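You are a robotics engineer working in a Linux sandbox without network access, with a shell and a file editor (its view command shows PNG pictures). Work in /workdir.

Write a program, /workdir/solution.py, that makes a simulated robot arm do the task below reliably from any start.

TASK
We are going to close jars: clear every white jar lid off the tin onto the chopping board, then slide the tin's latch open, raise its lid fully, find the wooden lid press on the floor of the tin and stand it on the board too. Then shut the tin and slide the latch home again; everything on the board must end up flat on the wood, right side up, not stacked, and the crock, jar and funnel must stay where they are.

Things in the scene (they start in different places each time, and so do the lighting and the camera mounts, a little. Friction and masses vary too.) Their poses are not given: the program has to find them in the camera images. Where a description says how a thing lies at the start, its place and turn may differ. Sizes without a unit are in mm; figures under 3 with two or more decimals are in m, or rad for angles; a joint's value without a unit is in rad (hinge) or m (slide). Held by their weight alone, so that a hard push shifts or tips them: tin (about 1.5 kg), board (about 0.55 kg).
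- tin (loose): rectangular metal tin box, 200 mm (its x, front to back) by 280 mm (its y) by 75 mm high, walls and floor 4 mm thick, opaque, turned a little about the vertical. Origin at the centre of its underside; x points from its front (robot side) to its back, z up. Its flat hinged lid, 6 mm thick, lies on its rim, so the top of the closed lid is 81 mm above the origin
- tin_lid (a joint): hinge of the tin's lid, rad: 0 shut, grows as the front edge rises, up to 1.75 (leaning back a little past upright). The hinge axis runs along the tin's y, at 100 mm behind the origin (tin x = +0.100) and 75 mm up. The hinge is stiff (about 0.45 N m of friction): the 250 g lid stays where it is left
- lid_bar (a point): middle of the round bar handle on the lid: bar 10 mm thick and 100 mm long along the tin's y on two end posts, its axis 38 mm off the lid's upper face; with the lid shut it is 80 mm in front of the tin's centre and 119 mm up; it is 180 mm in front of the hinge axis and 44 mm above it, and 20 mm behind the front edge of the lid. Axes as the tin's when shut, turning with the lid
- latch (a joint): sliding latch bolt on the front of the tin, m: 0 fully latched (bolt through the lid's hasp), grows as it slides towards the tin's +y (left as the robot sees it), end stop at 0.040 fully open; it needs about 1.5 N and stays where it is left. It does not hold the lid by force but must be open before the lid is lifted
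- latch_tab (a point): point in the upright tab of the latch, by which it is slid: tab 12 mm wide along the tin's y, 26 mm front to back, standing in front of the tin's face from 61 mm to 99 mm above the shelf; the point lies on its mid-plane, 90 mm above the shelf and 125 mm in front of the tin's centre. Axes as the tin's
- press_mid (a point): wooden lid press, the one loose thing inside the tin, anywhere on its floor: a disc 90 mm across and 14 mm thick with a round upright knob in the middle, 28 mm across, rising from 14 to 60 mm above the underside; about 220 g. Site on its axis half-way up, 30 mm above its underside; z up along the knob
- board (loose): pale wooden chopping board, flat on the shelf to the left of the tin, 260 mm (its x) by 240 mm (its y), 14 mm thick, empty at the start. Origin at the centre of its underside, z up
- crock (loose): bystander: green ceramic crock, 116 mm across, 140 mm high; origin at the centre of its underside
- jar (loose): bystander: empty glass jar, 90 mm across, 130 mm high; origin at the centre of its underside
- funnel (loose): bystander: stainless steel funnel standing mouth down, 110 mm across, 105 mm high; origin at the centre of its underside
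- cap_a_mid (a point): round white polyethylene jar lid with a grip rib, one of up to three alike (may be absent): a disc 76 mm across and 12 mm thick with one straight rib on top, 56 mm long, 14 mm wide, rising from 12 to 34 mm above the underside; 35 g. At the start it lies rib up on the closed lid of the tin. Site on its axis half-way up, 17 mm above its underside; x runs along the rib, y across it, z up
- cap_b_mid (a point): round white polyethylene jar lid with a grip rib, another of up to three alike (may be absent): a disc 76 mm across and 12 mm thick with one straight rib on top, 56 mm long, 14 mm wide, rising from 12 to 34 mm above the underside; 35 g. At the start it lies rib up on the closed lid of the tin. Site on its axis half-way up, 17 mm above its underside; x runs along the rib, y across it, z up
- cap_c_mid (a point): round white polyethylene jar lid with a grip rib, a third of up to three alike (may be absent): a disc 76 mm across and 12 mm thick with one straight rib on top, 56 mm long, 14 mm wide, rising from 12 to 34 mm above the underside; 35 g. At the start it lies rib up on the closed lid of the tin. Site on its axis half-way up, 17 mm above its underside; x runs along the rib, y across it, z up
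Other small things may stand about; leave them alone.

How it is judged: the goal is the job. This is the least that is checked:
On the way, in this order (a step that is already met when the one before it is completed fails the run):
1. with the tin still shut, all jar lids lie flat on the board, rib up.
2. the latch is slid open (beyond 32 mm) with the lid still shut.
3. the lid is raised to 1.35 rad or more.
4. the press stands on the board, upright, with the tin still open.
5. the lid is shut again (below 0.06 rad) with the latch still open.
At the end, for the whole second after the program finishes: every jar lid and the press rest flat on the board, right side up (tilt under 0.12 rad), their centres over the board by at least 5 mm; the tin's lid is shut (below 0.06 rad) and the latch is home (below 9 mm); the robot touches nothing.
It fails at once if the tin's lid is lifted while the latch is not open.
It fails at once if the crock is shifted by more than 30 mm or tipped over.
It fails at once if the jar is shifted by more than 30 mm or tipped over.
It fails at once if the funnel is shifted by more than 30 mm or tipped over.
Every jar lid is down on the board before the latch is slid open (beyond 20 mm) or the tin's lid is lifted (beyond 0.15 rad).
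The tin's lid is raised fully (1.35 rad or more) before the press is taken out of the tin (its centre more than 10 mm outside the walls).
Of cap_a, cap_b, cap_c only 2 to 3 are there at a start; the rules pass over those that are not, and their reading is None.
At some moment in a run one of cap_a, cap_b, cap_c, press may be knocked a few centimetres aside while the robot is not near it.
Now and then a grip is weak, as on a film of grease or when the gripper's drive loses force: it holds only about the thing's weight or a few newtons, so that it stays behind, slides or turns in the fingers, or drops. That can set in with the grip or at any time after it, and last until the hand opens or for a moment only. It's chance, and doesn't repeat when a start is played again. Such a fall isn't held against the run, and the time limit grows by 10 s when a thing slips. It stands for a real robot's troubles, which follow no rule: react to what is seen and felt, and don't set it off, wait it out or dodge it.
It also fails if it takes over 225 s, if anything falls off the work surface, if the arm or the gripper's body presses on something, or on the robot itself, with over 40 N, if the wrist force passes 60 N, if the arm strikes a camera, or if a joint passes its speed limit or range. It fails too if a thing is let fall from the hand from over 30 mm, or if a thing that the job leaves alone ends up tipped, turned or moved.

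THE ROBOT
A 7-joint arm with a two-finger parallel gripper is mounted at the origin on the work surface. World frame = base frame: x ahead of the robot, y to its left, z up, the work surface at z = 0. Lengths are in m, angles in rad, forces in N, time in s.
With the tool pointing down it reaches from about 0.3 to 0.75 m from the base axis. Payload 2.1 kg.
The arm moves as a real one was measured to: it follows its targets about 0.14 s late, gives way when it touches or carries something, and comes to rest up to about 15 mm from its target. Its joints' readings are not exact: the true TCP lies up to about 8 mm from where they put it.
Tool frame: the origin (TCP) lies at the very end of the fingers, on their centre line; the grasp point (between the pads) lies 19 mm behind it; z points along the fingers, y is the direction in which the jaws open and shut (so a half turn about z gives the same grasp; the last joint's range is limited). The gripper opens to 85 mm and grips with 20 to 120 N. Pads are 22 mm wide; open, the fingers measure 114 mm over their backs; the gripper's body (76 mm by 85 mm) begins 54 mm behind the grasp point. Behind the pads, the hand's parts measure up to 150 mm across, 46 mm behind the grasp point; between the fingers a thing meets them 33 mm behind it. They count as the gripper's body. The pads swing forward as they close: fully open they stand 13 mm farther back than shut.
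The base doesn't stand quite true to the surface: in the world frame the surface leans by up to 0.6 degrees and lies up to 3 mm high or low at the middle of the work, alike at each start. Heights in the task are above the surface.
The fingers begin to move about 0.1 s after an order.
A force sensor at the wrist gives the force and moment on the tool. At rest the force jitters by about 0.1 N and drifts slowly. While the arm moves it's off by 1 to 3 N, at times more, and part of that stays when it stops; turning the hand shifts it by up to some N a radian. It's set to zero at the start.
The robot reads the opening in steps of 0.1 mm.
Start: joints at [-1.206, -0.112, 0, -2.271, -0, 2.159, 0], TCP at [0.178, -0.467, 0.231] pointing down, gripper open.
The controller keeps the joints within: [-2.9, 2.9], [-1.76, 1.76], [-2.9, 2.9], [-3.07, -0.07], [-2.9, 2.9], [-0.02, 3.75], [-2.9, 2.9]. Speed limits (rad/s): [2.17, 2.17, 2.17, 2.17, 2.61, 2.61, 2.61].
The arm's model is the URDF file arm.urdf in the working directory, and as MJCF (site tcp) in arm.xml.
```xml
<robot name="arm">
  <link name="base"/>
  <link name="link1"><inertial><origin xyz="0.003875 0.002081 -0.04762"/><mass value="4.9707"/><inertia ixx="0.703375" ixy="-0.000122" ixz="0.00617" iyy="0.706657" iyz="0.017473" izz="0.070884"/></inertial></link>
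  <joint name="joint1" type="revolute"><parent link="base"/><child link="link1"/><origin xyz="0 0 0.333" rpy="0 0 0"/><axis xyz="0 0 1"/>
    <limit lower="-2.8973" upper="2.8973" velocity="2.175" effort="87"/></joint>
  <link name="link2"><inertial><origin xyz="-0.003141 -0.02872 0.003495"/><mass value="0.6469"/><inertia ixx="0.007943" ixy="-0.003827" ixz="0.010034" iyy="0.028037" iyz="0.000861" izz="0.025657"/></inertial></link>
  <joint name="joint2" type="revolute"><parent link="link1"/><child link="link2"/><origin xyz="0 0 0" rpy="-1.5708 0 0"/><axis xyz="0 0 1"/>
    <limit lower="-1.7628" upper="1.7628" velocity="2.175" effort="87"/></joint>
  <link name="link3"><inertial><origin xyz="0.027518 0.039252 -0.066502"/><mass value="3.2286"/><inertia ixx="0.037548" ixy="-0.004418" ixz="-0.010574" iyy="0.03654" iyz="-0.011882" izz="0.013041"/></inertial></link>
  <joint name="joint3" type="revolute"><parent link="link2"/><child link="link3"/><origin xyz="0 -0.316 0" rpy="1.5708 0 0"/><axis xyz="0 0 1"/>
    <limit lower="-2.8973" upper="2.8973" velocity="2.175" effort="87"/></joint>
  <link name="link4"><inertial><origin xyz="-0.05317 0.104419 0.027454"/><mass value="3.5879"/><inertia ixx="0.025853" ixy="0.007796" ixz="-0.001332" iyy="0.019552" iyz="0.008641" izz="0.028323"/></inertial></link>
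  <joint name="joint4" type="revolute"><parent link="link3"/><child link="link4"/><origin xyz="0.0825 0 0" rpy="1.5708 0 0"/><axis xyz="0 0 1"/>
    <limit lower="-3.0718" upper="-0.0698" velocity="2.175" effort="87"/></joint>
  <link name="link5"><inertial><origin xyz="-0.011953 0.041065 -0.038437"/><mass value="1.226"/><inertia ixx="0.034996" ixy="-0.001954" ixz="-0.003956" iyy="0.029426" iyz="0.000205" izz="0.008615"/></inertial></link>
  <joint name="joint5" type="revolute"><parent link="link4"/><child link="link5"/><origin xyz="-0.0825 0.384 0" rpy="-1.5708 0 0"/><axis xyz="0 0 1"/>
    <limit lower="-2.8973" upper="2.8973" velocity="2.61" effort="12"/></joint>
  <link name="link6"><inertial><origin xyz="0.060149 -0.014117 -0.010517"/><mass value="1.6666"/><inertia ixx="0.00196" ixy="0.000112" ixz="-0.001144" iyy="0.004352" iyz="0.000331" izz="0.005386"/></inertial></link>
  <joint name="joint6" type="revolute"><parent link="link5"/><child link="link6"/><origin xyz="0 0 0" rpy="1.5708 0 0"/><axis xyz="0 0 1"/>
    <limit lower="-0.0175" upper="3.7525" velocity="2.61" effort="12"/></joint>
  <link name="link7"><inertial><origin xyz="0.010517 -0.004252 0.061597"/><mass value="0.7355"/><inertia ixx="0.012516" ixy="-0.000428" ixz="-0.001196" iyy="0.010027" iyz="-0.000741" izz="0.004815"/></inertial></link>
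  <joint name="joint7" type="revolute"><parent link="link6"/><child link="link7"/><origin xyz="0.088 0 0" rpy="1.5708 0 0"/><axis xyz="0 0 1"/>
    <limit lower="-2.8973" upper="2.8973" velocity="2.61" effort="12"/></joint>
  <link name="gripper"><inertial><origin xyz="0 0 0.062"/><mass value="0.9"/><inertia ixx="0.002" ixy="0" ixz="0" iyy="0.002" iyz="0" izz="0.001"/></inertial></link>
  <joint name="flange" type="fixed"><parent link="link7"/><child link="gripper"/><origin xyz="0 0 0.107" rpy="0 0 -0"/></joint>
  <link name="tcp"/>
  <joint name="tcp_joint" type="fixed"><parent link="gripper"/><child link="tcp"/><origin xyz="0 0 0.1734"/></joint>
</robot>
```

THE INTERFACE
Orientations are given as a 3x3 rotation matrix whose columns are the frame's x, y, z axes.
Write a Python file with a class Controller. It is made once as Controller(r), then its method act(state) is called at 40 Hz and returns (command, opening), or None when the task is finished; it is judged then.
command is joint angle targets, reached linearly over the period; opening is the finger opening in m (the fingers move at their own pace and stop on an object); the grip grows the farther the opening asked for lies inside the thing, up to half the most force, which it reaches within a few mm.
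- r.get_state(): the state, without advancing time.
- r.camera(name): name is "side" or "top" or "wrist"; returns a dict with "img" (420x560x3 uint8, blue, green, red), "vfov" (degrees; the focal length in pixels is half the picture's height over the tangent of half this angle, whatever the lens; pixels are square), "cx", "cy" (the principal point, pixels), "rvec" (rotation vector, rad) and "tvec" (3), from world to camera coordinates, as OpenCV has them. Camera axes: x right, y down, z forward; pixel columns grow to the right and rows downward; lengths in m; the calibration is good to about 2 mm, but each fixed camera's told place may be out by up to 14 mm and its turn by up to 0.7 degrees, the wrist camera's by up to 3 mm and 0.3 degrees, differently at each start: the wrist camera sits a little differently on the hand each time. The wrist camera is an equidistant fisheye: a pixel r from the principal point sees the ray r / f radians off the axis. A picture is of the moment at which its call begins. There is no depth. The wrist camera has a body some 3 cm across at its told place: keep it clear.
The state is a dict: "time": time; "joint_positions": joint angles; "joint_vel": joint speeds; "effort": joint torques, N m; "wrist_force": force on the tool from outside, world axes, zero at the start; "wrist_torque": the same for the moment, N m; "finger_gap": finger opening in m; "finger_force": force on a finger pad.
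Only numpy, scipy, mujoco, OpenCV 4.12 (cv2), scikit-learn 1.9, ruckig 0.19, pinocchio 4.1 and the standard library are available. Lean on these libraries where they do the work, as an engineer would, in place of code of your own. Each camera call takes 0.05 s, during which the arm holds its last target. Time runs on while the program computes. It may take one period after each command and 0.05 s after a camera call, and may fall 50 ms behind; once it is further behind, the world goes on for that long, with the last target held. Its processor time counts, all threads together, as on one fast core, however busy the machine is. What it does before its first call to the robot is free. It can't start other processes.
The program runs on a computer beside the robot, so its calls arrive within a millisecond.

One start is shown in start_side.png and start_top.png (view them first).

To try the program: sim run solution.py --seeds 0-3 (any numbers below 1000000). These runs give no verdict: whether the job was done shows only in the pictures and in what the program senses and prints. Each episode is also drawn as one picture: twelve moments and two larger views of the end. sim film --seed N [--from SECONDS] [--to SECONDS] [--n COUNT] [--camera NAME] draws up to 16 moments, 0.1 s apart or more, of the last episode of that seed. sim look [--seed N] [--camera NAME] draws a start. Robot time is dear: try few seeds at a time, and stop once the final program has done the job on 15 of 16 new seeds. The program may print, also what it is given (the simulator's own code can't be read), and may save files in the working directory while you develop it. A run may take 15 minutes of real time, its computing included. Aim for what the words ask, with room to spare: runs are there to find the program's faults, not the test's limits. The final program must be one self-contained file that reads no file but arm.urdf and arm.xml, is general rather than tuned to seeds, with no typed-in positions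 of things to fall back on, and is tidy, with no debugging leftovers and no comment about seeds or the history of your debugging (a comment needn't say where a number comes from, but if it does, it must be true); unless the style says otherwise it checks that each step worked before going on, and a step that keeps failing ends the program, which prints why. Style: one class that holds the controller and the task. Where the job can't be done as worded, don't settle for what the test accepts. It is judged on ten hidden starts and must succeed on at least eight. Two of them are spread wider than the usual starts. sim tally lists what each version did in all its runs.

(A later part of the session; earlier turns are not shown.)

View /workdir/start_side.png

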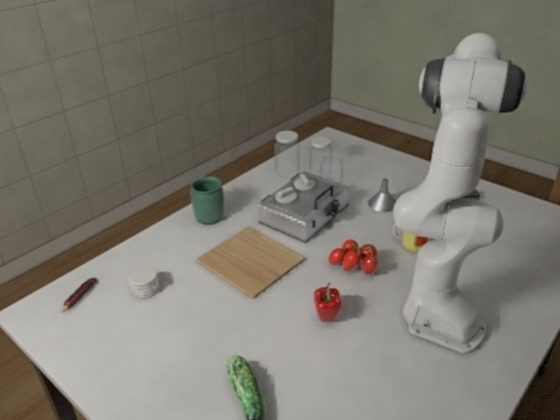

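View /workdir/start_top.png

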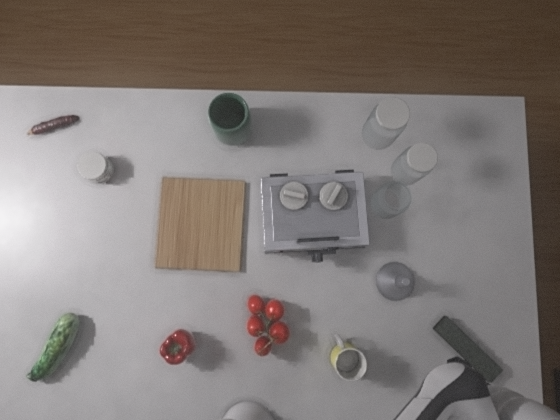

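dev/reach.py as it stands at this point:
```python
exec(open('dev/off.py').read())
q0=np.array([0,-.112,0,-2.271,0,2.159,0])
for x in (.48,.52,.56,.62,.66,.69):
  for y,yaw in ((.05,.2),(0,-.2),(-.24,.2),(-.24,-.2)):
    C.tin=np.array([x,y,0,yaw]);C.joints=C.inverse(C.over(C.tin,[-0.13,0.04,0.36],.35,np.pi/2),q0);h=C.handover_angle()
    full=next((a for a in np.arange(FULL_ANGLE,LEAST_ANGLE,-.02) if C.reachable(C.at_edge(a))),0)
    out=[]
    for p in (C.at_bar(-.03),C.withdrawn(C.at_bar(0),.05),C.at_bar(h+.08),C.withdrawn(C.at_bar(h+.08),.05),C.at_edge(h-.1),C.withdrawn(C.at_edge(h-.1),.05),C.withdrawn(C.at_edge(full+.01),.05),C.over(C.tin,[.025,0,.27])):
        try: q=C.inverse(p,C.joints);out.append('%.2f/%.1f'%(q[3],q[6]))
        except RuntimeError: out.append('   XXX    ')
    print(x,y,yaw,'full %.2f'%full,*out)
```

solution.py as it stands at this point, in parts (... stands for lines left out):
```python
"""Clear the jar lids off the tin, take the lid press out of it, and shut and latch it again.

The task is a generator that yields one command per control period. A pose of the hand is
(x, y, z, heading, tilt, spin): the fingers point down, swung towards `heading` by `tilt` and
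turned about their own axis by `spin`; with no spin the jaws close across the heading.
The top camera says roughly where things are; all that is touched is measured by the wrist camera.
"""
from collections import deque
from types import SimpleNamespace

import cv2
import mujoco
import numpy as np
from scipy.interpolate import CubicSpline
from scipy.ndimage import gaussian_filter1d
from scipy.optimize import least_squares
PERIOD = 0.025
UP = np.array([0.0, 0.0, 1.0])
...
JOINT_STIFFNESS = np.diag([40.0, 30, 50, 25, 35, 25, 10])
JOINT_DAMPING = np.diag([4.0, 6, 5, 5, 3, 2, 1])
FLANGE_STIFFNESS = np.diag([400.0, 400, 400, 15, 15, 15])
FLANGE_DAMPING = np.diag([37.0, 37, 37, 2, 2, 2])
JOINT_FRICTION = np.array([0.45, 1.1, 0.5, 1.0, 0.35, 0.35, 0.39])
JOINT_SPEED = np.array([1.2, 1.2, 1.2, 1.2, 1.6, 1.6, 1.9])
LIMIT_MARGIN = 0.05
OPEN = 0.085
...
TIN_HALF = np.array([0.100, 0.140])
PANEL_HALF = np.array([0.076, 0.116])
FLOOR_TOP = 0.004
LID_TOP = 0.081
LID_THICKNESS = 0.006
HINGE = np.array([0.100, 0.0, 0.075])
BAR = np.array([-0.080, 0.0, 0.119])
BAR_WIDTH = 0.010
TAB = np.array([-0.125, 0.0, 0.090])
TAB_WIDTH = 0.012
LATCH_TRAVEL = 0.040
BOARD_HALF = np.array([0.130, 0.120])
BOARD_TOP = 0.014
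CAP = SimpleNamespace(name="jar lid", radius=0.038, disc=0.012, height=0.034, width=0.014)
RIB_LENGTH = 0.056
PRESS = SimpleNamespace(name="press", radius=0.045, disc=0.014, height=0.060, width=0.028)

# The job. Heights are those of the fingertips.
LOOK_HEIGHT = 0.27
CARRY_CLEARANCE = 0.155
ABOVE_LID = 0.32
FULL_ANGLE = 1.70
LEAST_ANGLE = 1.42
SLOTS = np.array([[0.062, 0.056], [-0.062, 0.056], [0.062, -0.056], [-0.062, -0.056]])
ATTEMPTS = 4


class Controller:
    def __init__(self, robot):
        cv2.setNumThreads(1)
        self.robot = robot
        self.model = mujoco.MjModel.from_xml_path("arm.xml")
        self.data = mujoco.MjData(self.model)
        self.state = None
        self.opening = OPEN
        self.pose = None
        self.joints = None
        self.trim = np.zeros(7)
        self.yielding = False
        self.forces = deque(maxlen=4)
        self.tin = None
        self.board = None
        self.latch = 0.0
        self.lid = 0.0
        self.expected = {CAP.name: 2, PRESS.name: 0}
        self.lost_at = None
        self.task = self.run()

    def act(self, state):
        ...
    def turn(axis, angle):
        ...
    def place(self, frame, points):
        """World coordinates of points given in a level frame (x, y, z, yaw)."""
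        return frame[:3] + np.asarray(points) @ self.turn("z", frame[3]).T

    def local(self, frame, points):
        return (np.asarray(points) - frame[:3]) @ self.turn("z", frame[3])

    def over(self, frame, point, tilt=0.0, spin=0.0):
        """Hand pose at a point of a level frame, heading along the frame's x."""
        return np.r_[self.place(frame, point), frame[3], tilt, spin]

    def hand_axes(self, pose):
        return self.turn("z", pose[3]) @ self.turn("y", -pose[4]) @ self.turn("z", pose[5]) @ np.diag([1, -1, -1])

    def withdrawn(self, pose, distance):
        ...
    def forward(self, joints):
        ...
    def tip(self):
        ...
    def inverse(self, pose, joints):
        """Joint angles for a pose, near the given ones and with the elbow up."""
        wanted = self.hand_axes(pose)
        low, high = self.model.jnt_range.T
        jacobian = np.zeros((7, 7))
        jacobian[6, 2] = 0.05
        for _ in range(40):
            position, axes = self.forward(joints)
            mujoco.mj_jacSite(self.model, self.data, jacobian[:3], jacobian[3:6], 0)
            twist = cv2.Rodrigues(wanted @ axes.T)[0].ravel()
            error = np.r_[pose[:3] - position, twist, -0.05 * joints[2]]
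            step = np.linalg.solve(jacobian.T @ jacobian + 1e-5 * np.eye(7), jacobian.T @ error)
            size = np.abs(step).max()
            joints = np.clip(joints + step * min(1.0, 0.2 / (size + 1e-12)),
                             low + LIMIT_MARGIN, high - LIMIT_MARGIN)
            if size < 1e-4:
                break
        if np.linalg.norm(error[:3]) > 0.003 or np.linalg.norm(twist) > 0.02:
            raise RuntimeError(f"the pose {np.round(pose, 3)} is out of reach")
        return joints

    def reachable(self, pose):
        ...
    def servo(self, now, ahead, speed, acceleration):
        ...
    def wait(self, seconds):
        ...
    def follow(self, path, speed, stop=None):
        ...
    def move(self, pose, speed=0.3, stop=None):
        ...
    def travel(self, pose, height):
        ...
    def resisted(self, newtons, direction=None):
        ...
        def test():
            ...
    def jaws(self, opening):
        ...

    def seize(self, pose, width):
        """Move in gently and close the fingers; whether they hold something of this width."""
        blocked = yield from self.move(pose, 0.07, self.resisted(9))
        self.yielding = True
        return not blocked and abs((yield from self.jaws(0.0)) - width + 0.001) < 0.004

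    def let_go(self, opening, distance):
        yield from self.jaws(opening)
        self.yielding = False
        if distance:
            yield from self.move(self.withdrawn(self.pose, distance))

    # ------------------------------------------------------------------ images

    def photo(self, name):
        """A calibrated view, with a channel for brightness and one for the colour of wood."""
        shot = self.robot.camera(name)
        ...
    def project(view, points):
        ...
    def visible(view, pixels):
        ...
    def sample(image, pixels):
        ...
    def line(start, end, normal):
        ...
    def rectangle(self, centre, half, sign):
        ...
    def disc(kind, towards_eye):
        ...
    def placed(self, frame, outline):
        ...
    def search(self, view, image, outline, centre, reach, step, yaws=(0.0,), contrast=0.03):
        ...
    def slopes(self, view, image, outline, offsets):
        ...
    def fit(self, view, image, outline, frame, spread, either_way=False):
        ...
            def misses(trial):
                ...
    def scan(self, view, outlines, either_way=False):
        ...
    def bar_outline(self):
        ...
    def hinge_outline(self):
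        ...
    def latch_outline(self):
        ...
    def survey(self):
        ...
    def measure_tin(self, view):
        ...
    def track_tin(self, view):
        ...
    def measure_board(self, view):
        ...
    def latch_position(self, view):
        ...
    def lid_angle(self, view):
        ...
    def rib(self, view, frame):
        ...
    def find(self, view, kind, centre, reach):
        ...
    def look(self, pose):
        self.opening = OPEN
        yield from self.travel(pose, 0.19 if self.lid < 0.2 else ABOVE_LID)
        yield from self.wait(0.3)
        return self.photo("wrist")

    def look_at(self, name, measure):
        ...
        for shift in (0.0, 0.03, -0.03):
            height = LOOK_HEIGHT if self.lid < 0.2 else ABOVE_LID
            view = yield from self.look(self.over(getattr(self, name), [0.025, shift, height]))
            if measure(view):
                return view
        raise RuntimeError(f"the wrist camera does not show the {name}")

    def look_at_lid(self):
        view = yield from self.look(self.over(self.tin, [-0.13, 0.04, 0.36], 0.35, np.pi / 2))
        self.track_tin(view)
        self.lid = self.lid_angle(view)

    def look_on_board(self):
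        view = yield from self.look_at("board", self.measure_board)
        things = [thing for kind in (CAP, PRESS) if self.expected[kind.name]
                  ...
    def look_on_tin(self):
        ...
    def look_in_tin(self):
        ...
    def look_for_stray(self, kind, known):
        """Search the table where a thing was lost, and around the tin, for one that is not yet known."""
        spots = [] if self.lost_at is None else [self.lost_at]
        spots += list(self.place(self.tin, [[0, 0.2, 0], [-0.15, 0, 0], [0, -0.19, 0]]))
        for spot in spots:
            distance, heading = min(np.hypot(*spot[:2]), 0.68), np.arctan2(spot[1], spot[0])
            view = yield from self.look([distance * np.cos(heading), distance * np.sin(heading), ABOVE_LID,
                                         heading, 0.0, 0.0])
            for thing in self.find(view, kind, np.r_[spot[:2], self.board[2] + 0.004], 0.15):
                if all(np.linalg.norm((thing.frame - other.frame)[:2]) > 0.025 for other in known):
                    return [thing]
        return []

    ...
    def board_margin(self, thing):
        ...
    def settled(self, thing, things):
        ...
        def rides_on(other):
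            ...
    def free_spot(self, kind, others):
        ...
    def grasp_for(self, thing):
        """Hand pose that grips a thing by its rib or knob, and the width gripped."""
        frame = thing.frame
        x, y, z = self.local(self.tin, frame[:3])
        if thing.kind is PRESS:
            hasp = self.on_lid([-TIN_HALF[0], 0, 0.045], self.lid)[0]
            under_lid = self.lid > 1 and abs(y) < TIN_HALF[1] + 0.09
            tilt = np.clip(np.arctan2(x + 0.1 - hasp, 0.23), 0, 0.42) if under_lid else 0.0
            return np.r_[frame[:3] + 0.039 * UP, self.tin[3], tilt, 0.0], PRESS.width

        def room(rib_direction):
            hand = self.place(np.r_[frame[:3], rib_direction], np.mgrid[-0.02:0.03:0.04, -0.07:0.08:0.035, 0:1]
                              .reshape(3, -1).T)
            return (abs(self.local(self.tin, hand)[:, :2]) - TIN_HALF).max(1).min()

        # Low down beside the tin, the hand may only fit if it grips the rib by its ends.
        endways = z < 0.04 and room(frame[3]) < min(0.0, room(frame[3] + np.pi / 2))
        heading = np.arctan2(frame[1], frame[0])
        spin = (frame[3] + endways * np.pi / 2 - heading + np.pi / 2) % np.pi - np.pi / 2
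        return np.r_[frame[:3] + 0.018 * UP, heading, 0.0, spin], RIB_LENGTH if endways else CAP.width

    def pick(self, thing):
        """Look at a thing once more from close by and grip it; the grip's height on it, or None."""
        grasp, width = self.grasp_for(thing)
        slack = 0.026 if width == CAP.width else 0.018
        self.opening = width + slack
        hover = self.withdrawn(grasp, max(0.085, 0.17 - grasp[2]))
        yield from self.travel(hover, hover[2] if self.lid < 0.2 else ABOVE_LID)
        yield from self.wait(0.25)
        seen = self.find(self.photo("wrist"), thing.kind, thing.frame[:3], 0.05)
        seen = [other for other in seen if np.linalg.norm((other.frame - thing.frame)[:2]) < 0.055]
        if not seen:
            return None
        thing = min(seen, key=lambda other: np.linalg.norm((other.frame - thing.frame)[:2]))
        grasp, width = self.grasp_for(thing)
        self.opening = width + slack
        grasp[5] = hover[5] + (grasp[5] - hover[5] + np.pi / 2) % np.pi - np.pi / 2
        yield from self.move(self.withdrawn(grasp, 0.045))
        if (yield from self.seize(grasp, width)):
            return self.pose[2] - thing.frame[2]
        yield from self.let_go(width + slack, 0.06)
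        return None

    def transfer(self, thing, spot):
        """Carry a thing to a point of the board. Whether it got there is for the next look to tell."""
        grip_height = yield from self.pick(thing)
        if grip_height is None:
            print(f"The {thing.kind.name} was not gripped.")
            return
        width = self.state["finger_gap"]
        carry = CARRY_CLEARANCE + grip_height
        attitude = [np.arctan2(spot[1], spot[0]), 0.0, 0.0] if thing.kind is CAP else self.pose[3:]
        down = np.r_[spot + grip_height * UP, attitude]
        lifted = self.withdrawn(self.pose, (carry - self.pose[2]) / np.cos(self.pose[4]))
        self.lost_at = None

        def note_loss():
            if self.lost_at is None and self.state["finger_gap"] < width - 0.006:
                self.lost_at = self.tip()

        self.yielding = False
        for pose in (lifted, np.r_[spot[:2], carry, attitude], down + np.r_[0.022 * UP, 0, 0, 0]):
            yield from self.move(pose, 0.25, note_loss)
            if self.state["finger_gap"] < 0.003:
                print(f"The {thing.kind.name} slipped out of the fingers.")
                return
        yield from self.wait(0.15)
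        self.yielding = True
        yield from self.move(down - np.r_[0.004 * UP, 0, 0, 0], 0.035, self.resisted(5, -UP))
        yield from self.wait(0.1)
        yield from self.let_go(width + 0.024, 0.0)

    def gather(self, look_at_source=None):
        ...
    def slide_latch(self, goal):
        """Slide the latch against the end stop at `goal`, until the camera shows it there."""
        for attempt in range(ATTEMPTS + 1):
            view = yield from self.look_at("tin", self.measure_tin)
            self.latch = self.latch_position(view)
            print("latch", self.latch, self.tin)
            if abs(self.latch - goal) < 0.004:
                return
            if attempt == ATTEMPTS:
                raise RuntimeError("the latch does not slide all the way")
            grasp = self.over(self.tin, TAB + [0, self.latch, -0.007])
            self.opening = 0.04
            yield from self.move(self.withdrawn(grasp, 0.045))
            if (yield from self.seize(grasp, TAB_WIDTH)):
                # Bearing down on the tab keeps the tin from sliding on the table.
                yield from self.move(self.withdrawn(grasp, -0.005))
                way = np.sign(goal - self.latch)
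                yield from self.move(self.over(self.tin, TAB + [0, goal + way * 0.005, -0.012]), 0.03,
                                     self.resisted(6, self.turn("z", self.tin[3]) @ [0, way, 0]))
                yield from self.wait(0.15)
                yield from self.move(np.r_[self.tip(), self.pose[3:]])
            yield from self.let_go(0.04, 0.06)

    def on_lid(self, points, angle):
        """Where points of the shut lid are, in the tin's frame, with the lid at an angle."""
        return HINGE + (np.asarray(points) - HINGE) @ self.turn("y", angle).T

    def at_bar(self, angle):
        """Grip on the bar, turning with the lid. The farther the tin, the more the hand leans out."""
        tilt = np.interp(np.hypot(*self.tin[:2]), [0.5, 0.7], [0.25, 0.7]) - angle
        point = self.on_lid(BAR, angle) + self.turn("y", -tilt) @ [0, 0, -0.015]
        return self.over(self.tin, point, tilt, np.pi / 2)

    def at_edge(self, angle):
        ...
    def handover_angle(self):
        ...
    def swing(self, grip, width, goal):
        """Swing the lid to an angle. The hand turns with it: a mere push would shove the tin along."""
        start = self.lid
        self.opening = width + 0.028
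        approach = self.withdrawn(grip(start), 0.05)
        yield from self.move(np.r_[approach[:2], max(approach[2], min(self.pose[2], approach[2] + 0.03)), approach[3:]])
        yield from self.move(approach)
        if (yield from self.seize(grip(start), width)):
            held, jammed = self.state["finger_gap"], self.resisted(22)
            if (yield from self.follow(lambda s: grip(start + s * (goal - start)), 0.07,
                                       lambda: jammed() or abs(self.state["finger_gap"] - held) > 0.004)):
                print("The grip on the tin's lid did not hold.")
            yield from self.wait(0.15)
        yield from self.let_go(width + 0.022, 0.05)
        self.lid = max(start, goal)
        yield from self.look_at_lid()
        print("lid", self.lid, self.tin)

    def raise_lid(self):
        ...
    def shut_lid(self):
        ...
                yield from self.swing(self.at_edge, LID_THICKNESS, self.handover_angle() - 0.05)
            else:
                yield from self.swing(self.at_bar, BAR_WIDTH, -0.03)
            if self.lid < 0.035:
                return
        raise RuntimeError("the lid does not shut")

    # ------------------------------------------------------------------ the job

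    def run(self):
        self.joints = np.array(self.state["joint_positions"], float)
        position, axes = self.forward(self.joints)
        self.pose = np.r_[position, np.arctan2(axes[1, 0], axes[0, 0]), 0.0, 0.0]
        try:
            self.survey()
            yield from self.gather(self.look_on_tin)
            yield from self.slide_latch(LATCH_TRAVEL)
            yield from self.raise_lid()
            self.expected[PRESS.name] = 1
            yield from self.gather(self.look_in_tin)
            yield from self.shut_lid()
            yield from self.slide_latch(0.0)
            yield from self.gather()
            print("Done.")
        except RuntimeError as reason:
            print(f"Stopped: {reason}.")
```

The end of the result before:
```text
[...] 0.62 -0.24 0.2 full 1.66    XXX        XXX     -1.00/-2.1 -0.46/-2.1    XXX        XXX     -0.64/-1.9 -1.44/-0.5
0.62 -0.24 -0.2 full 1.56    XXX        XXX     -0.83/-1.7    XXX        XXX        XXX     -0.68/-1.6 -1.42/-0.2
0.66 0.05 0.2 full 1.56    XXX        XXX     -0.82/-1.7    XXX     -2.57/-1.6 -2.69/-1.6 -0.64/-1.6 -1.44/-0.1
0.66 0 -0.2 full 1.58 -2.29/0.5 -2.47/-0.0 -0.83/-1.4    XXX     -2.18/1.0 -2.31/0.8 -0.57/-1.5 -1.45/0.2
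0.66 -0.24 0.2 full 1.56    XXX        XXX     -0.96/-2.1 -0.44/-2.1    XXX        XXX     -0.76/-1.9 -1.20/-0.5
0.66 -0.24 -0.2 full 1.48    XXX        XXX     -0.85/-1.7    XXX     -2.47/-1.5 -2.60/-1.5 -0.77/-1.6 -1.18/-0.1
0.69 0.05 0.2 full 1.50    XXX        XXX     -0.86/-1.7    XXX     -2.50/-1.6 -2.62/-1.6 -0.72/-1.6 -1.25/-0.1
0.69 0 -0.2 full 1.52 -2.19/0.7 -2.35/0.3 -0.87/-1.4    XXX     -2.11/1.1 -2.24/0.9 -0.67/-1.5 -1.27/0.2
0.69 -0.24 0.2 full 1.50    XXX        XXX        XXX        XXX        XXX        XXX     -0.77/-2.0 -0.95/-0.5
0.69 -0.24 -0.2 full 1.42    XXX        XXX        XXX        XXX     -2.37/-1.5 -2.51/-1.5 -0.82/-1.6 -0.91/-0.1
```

```bash
cd /workdir; python3 - <<'E'
s=open('solution.py').read()
def rep(a,b,n=1):
    global s
    assert s.count(a)>=1,a
    s=s.replace(a,b)
rep('''(x, y, z, heading, tilt, spin): the fingers point down, swung towards `heading` by `tilt` and
turned about their own axis by `spin`; with no spin the jaws close across the heading.''','''(x, y, z, heading, tilt, spin, roll): the fingers point down, swung towards `heading` by `tilt` and
to its left by `roll`, and turned about their own axis by `spin`; with no spin the jaws close
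across the heading.''')
rep('''    def over(self, frame, point, tilt=0.0, spin=0.0):''','''    def over(self, frame, point, tilt=0.0, spin=0.0, roll=0.0):''')
rep("frame[3], tilt, spin]","frame[3], tilt, spin, roll]")
rep('''        return self.turn("z", pose[3]) @ self.turn("y", -pose[4]) @ self.turn("z", pose[5]) @ np.diag([1, -1, -1])''','''        heading, tilt, spin, roll = pose[3:]
        return (self.turn("z", heading) @ self.turn("y", -tilt) @ self.turn("x", roll)
                @ self.turn("z", spin) @ np.diag([1, -1, -1]))''')
rep('''near the given ones and with the elbow up."""''','''near the given ones, with upper arm and forearm twisted least."""''')
rep('''        jacobian = np.zeros((7, 7))
        jacobian[6, 2] = 0.05
''','''        jacobian = np.zeros((8, 7))
        jacobian[6, 2] = jacobian[7, 4] = 0.01
''')
rep("twist, -0.05 * joints[2]]","twist, -jacobian[6:] @ joints]")
rep("heading, 0.0, 0.0])","heading, 0.0, 0.0, 0.0])")
rep("self.tin[3], tilt, 0.0], PRESS.width","self.tin[3], tilt, 0.0, 0.0], PRESS.width")
rep("heading, 0.0, spin], RIB","heading, 0.0, spin, 0.0], RIB")
rep("spot[0]), 0.0, 0.0] if","spot[0]), 0.0, 0.0, 0.0] if")
rep("axes[0, 0]), 0.0, 0.0]","axes[0, 0]), 0.0, 0.0, 0.0]")
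rep("down + np.r_[0.022 * UP, 0, 0, 0]","np.r_[down[:3] + 0.022 * UP, attitude]")
rep("down - np.r_[0.004 * UP, 0, 0, 0]","np.r_[down[:3] - 0.004 * UP, attitude]")
a=s.index("    def at_bar");b=s.index("    def swing")
s=s[:a]+'''    def at_lid(self, point, depth, angle, tilt, most_tilt):
        """Hand pose with a point of the lid so deep between jaws that close across the hinge.

        The roll keeps the hand in the arm's own plane where it leans out most, near a singular wrist.
        """
        x, y, _ = self.local(self.tin, np.zeros(3))
        roll = np.arctan(np.sin(most_tilt) * (point[1] - y) / (point[0] - x))
        pose = self.over(self.tin, self.on_lid(point, angle), tilt, np.pi / 2, roll)
        return self.withdrawn(pose, -depth)

    def at_bar(self, angle):
        """Grip on the bar, turning with the lid. The farther the tin, the more the hand leans out."""
        lean = np.interp(np.hypot(*self.tin[:2]), [0.48, 0.6], [0.35, 0.65])
        return self.at_lid(BAR, 0.015, angle, lean - angle, lean)

    def at_edge(self, angle):
        """Grip on the lid's free edge, beside the bar on the side nearer the robot, in line with the lid."""
        side = np.copysign(0.09, self.local(self.tin, np.zeros(3))[1] + 0.02)
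        edge = [-TIN_HALF[0], side, LID_TOP - LID_THICKNESS / 2]
        return self.at_lid(edge, 0.022, angle, np.pi / 2 - angle, np.pi / 2 - self.handover_angle())

    def handover_angle(self):
        """Below this angle the lid is swung by its bar, above it by its edge."""
        return np.interp(np.hypot(*self.tin[:2]), [0.48, 0.68], [1.0, 0.72])

'''+s[b:]
rep("approach = self.withdrawn(grip(start), 0.05)","approach = self.withdrawn(grip(start), 0.04)")
rep("self.let_go(width + 0.022, 0.05)","self.let_go(width + 0.022, 0.035)")
open('solution.py','w').write(s)
E
cat > dev/reach.py <<'E'
exec(open('dev/off.py').read())
q0=np.array([0,-.112,0,-2.271,0,2.159,0])
# kinematic dry run of the lid sequence
def follow(path,speed,stop=None):
    q=C.joints;J=[q]
    for s in np.linspace(0,1,17)[1:]:
        q=C.inverse(path(s),q);J.append(q)
    J=np.array(J);C.joints=q;C.pose=path(1);allq.append(J);return False
    yield
C.follow=follow
C.wait=lambda s:iter(())
def seize(p,w):
    yield from C.move(p);return True
C.seize=seize;C.state={'finger_gap':0};C.forces.append(np.zeros(3))
def jaws(o):
    return 0;yield
C.jaws=jaws;C.photo=lambda n:None;C.track_tin=lambda v:None
sw=C.swing
def swing(g,w,goal):
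    C.lid_angle=lambda v:max(0,goal-.02);goals.append(round(goal,2));yield from sw(g,w,goal)
C.swing=swing
import solution;solution.print=lambda *a:None
for x in (.48,.52,.56,.62,.66,.69):
  for y,yaw in ((.05,.2),(.05,-.2),(-.24,.2),(-.24,-.2)):
    C.tin=np.array([x,y,0,yaw]);C.pose=C.over(C.tin,[.025,0,.27]);C.joints=C.inverse(C.pose,q0);C.lid=0;allq=[];goals=[];msg=''
    try: list(C.raise_lid());list(C.shut_lid())
    except RuntimeError as e: msg=e
    A=np.vstack(allq)
    print(x,y,yaw,goals,'jump %.2f'%max(abs(np.diff(J,axis=0)).max() for J in allq),'q4 %.2f %.2f q6 %.2f q3 %.2f q5 %.2f q7 %.2f'%(A[:,3].min(),A[:,3].max(),A[:,5].max(),abs(A[:,2]).max(),abs(A[:,4]).max(),abs(A[:,6]).max()),msg)
E
python3 dev/reach.py | sed 's/np.float64//g'
```

```text
0.48 0.05 0.2 [(1.0), (1.7), (0.95), -0.03] jump 0.18 q4 -3.02 -1.12 q6 3.19 q3 0.04 q5 0.07 q7 1.69 the pose [ 0.402  0.034  0.11   0.2    0.386  1.571 -0.04 ] is out of reach
0.48 0.05 -0.2 [(1.0)] jump 0.10 q4 -3.01 -2.19 q6 2.84 q3 0.01 q5 0.01 q7 1.23 the pose [ 0.392  0.064  0.144 -0.2    0.356  1.571  0.132] is out of reach
0.48 -0.24 0.2 [(0.92)] jump 0.10 q4 -3.00 -2.01 q6 3.61 q3 0.02 q5 0.02 q7 2.23 the pose [ 0.414 -0.26   0.127  0.2    0.377  1.571 -0.427] is out of reach
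0.48 -0.24 -0.2 [(0.92), (1.7), (0.87), -0.03] jump 0.20 q4 -2.99 -1.30 q6 3.45 q3 0.19 q5 0.20 q7 1.88 
0.52 0.05 0.2 [(0.94), (1.7), (0.89), -0.03] jump 0.15 q4 -3.00 -1.21 q6 3.36 q3 0.04 q5 0.07 q7 1.69 
0.52 0.05 -0.2 [(0.94), (1.7), (0.89), -0.03] jump 0.15 q4 -3.01 -1.33 q6 3.40 q3 0.14 q5 0.22 q7 1.56 
0.52 -0.24 0.2 [(0.87)] jump 0.12 q4 -2.94 -1.88 q6 3.65 q3 0.01 q5 0.01 q7 2.16 the pose [ 0.444 -0.258  0.115  0.2    0.582  1.571 -0.453] is out of reach
0.52 -0.24 -0.2 [(0.87)] jump 0.10 q4 -2.92 -1.86 q6 3.51 q3 0.01 q5 0.01 q7 1.80 the pose [ 0.453 -0.229  0.125 -0.2    0.473  1.571 -0.151] is out of reach
0.56 0.05 0.2 [(0.88), (1.7), (0.83), -0.03] jump 0.24 q4 -2.95 -0.99 q6 3.52 q3 0.21 q5 0.12 q7 1.77 
0.56 0.05 -0.2 [(0.88), (1.7), (0.83), -0.03] jump 0.56 q4 -2.95 -1.16 q6 3.56 q3 0.51 q5 0.35 q7 1.58 
0.56 -0.24 0.2 [(0.82)] jump 0.12 q4 -2.86 -1.72 q6 3.63 q3 0.02 q5 0.01 q7 2.10 the pose [ 0.466 -0.248  0.142  0.2    0.65   1.571 -0.462] is out of reach
0.56 -0.24 -0.2 [(0.82), (1.68)] jump 0.78 q4 -2.85 -0.44 q6 3.59 q3 0.25 q5 0.57 q7 1.92 the pose [ 0.685 -0.176  0.322 -0.2   -0.081  1.571 -0.044] is out of reach
0.62 0.05 0.2 [(0.8), (1.64), (0.75), -0.03] jump 0.35 q4 -2.82 -0.44 q6 3.63 q3 0.20 q5 0.22 q7 1.74 
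0.62 0.05 -0.2 [(0.8), (1.68)] jump 0.58 q4 -2.81 -0.80 q6 3.59 q3 0.63 q5 0.49 q7 1.74 the pose [ 0.725 -0.065  0.318 -0.2   -0.109  1.571  0.114] is out of reach
0.62 -0.24 0.2 [(0.74), (1.7)] jump 0.62 q4 -2.80 -1.44 q6 3.70 q3 0.77 q5 0.67 q7 2.41 the pose [ 0.547 -0.159  0.216  0.2    0.85   1.571 -0.406] is out of reach
0.62 -0.24 -0.2 [(0.74), (1.56), (0.69), -0.03] jump 0.31 q4 -2.70 -0.65 q6 3.66 q3 0.17 q5 0.15 q7 1.76 
0.66 0.05 0.2 [(0.75), (1.56), (0.7), -0.03] jump 0.34 q4 -2.69 -0.60 q6 3.64 q3 0.13 q5 0.12 q7 1.70 
0.66 0.05 -0.2 [(0.75), (1.6)] jump 0.63 q4 -2.72 -0.46 q6 3.60 q3 0.35 q5 0.38 q7 1.81 the pose [ 0.736 -0.05   0.322 -0.2   -0.006  1.571  0.115] is out of reach
0.66 -0.24 0.2 [(0.72), (1.66)] jump 0.27 q4 -2.70 -1.20 q6 3.70 q3 0.52 q5 0.45 q7 2.38 the pose [ 0.582 -0.159  0.214  0.2    0.871  1.571 -0.394] is out of reach
0.66 -0.24 -0.2 [(0.72), (1.48), (0.67), -0.03] jump 0.24 q4 -2.59 -0.72 q6 3.65 q3 0.16 q5 0.14 q7 1.82 
0.69 0.05 0.2 [(0.72), (1.5), (0.67), -0.03] jump 0.28 q4 -2.62 -0.67 q6 3.67 q3 0.13 q5 0.10 q7 1.75 
0.69 0.05 -0.2 [(0.72), (1.54), (0.67), -0.03] jump 0.38 q4 -2.66 -0.60 q6 3.69 q3 0.35 q5 0.23 q7 1.65 
0.69 -0.24 0.2 [(0.72), (1.58), (0.67)] jump 0.61 q4 -2.60 -0.79 q6 3.69 q3 0.70 q5 0.49 q7 2.36 the pose [ 0.636 -0.168  0.189  0.2    0.901  1.571 -0.382] is out of reach
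0.69 -0.24 -0.2 [(0.72), (1.42), (1.42), (1.42), (1.42), (1.42)] jump 0.35 q4 -2.48 -0.76 q6 3.54 q3 0.20 q5 0.22 q7 1.78 the lid does not open fully
```

```bash
cd /workdir; python3 - <<'E'
s=open('solution.py').read()
def rep(a,b,n=1):
    global s
    assert s.count(a)>=1,a
    s=s.replace(a,b)
a=s.index("    def at_bar");b=s.index("    # ------------------------------------------------------------------ the job")
s=s[:a]+'''    def at_bar(self, angle, lowest):
        """Grip on the bar, turning with the lid, for a stroke that goes no lower than `lowest`."""
        lean = 0.25 + 0.4 * lowest
        return self.at_lid(BAR, 0.014, angle, lean + lowest - angle, lean)

    def at_edge(self, angle, lowest):
        """Grip on the lid's free edge, in line with the lid, beside the bar on the side nearer the robot."""
        side = np.copysign(0.09, self.local(self.tin, np.zeros(3))[1] + 0.02)
        edge = [-TIN_HALF[0], side, LID_TOP - LID_THICKNESS / 2]
        return self.at_lid(edge, 0.022, angle, np.pi / 2 - angle, np.pi / 2 - lowest)

    def swing(self, goal, by_bar):
        """Swing the lid to an angle, then look where it is.

        The hand turns with the lid, so that it twists the hinge and does not shove the tin along.
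        The wrist cannot follow for long, so the bar is gripped anew for each short stroke.
        """
        grip, width = (self.at_bar, BAR_WIDTH) if by_bar else (self.at_edge, LID_THICKNESS)
        strokes = int(abs(goal - self.lid) / BAR_STROKE) + 1 if by_bar else 1
        angles = np.linspace(self.lid, goal, strokes + 1)
        self.opening = 0.032
        yield from self.move(self.withdrawn(grip(self.lid, min(angles[:2])), 0.05))
        for start, end in zip(angles, angles[1:]):
            held = yield from self.seize(grip(start, min(start, end)), width)
            if held:
                gap, jammed = self.state["finger_gap"], self.resisted(22)
                held = not (yield from self.follow(
                    lambda s: grip(start + s * (end - start), min(start, end)), 0.08,
                    lambda: jammed() or abs(self.state["finger_gap"] - gap) > 0.004))
                yield from self.wait(0.15)
            yield from self.let_go(0.026)
            if not held:
                print("The grip on the tin's lid did not hold.")
                break
        yield from self.move(self.withdrawn(self.pose, 0.045))
        yield from self.look_at_lid()
        print("lid", self.lid, self.tin)

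    def raise_lid(self):
        for _ in range(2 + ATTEMPTS):
            full = next((angle for angle in np.arange(FULL_ANGLE, LEAST_ANGLE, -0.02)
                         if self.reachable(self.withdrawn(self.at_edge(angle, HANDOVER_ANGLE), 0.05))), None)
            if full is None:
                raise RuntimeError("the tin stands too far off to open its lid fully")
            if self.lid > max(LEAST_ANGLE, full - 0.1):
                return
            by_bar = self.lid < HANDOVER_ANGLE - 0.1
            yield from self.swing(HANDOVER_ANGLE if by_bar else full, by_bar)
        raise RuntimeError("the lid does not open fully")

    def shut_lid(self):
        self.opening = 0.032
        yield from self.travel(self.lid_view(), ABOVE_LID)
        yield from self.look_at_lid()
        for _ in range(2 + ATTEMPTS):
            by_bar = self.lid < HANDOVER_ANGLE + 0.06
            yield from self.swing(-0.03 if by_bar else HANDOVER_ANGLE - 0.06, by_bar)
            if self.lid < 0.035:
                return
        raise RuntimeError("the lid does not shut")

'''+s[b:]
rep('''    def look_at_lid(self):
        view = yield from self.look(self.over(self.tin, [-0.13, 0.04, 0.36], 0.35, np.pi / 2))
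''','''    def lid_view(self):
        return self.over(self.tin, [-0.13, 0.04, 0.36], 0.35, np.pi / 2)

    def look_at_lid(self):
        yield from self.move(self.lid_view())
        yield from self.wait(0.3)
        view = self.photo("wrist")
''')
rep('''    def let_go(self, opening, distance):
        yield from self.jaws(opening)
        self.yielding = False
        if distance:
            yield from self.move(self.withdrawn(self.pose, distance))
''','''    def let_go(self, opening):
        yield from self.jaws(opening)
        self.yielding = False
''')
rep("self.let_go(width + slack, 0.06)","self.let_go(width + slack)\n        yield from self.move(self.withdrawn(self.pose, 0.06))")
rep("self.let_go(width + 0.024, 0.0)","self.let_go(width + 0.024)")
rep("self.let_go(0.04, 0.06)","self.let_go(0.04)\n            yield from self.move(self.withdrawn(self.pose, 0.06))")
rep("FULL_ANGLE = 1.70","BAR_STROKE = 0.6\nHANDOVER_ANGLE = 1.05\nFULL_ANGLE = 1.70")
rep("< -0.95","< -0.75")
rep('''        self.opening = OPEN
        yield from self.travel(pose, 0.19 if self.lid < 0.2 else ABOVE_LID)
        yield from self.wait(0.3)
''','''        yield from self.travel(pose, 0.19 if self.lid < 0.2 else ABOVE_LID)
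        yield from self.wait(0.3)
''')
open('solution.py','w').write(s)
s=open('dev/reach.py').read()
rep("def swing(g,w,goal):","def swing(goal,b):");rep("sw(g,w,goal)","sw(goal,b)");rep("(.48,.52","(.46,.49,.52")
open('dev/reach.py','w').write(s)
E
python3 dev/reach.py | sed 's/np.float64//g'
```

```text
0.46 0.05 0.2 [1.05, (1.7), 0.99, -0.03] jump 0.10 q4 -2.98 -1.66 q6 3.03 q3 0.04 q5 0.08 q7 1.68 
0.46 0.05 -0.2 [1.05, (1.7), 0.99, -0.03] jump 0.10 q4 -2.99 -1.74 q6 3.01 q3 0.12 q5 0.21 q7 1.56 
0.46 -0.24 0.2 [1.05, (1.7), 0.99, -0.03] jump 0.11 q4 -3.01 -1.90 q6 3.22 q3 0.32 q5 0.53 q7 2.55 
0.46 -0.24 -0.2 [1.05, (1.7), 0.99, -0.03] jump 0.12 q4 -2.83 -1.47 q6 3.05 q3 0.07 q5 0.18 q7 1.92 
0.49 0.05 0.2 [1.05, (1.7), 0.99, -0.03] jump 0.12 q4 -2.90 -1.51 q6 3.04 q3 0.03 q5 0.07 q7 1.69 
0.49 0.05 -0.2 [1.05, (1.7), 0.99, -0.03] jump 0.10 q4 -2.91 -1.61 q6 3.04 q3 0.12 q5 0.20 q7 1.55 
0.49 -0.24 0.2 [1.05, (1.7), 0.99, -0.03] jump 0.11 q4 -2.92 -1.77 q6 3.21 q3 0.32 q5 0.49 q7 2.52 
0.49 -0.24 -0.2 [1.05, (1.7), 0.99, -0.03] jump 0.14 q4 -2.75 -1.30 q6 3.05 q3 0.06 q5 0.16 q7 1.89 
0.52 0.05 0.2 [1.05, (1.7), 0.99, -0.03] jump 0.14 q4 -2.81 -1.35 q6 3.05 q3 0.03 q5 0.06 q7 1.69 
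0.52 0.05 -0.2 [1.05, (1.7), 0.99, -0.03] jump 0.12 q4 -2.83 -1.46 q6 3.05 q3 0.11 q5 0.19 q7 1.55 
0.52 -0.24 0.2 [1.05, (1.7), 0.99, -0.03] jump 0.11 q4 -2.84 -1.63 q6 3.20 q3 0.32 q5 0.45 q7 2.49 
0.52 -0.24 -0.2 [1.05, (1.7), 0.99, -0.03] jump 0.18 q4 -2.67 -1.08 q6 3.04 q3 0.05 q5 0.13 q7 1.86 
0.56 0.05 0.2 [1.05, (1.7), 0.99, -0.03] jump 0.18 q4 -2.69 -1.07 q6 3.04 q3 0.02 q5 0.06 q7 1.70 
0.56 0.05 -0.2 [1.05, (1.7), 0.99, -0.03] jump 0.15 q4 -2.71 -1.22 q6 3.05 q3 0.11 q5 0.17 q7 1.55 
0.56 -0.24 0.2 [1.05, (1.7), 0.99, -0.03] jump 0.11 q4 -2.71 -1.41 q6 3.17 q3 0.35 q5 0.41 q7 2.45 
0.56 -0.24 -0.2 [1.05, (1.66), 0.99, -0.03] jump 0.22 q4 -2.55 -0.89 q6 3.03 q3 0.04 q5 0.11 q7 1.82 
0.62 0.05 0.2 [1.05, (1.62), 0.99, -0.03] jump 0.21 q4 -2.51 -0.90 q6 3.01 q3 0.03 q5 0.06 q7 1.71 
0.62 0.05 -0.2 [1.05, (1.66), 0.99, -0.03] jump 0.23 q4 -2.53 -0.86 q6 3.03 q3 0.09 q5 0.16 q7 1.54 
0.62 -0.24 0.2 [1.05, (1.7), 0.99, -0.03] jump 0.19 q4 -2.52 -0.93 q6 3.11 q3 0.15 q5 0.41 q7 2.41 
0.62 -0.24 -0.2 [1.05, (1.56), 0.99, -0.03] jump 0.22 q4 -2.37 -0.82 q6 2.98 q3 0.04 q5 0.07 q7 1.77 
0.66 0.05 0.2 [1.05, (1.56), 0.99, -0.03] jump 0.23 q4 -2.38 -0.79 q6 2.98 q3 0.03 q5 0.05 q7 1.71 
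0.66 0.05 -0.2 [1.05, (1.58), 0.99, -0.03] jump 0.19 q4 -2.40 -0.89 q6 3.00 q3 0.07 q5 0.17 q7 1.52 
0.66 -0.24 0.2 [1.05, (1.62), 0.99, -0.03] jump 0.18 q4 -2.39 -0.90 q6 3.07 q3 0.15 q5 0.26 q7 2.38 
0.66 -0.24 -0.2 [1.05, (1.48), 0.99, -0.03] jump 0.38 q4 -2.25 -0.52 q6 2.94 q3 0.04 q5 0.06 q7 1.74 
0.69 0.05 0.2 [1.05, (1.5), 0.99, -0.03] jump 0.22 q4 -2.28 -0.79 q6 2.95 q3 0.03 q5 0.05 q7 1.71 
0.69 0.05 -0.2 [1.05, (1.52), 0.99, -0.03] jump 0.17 q4 -2.30 -0.92 q6 2.98 q3 0.07 q5 0.18 q7 1.51 
0.69 -0.24 0.2 [1.05, (1.56), 0.99, -0.03] jump 0.17 q4 -2.29 -0.89 q6 3.04 q3 0.14 q5 0.26 q7 2.36 
0.69 -0.24 -0.2 [1.05] jump 0.15 q4 -2.11 -0.91 q6 2.81 q3 0.03 q5 0.05 q7 1.72 the pose [ 0.737 -0.25   0.239 -0.2   -0.065  1.571 -0.068] is out of reach
```

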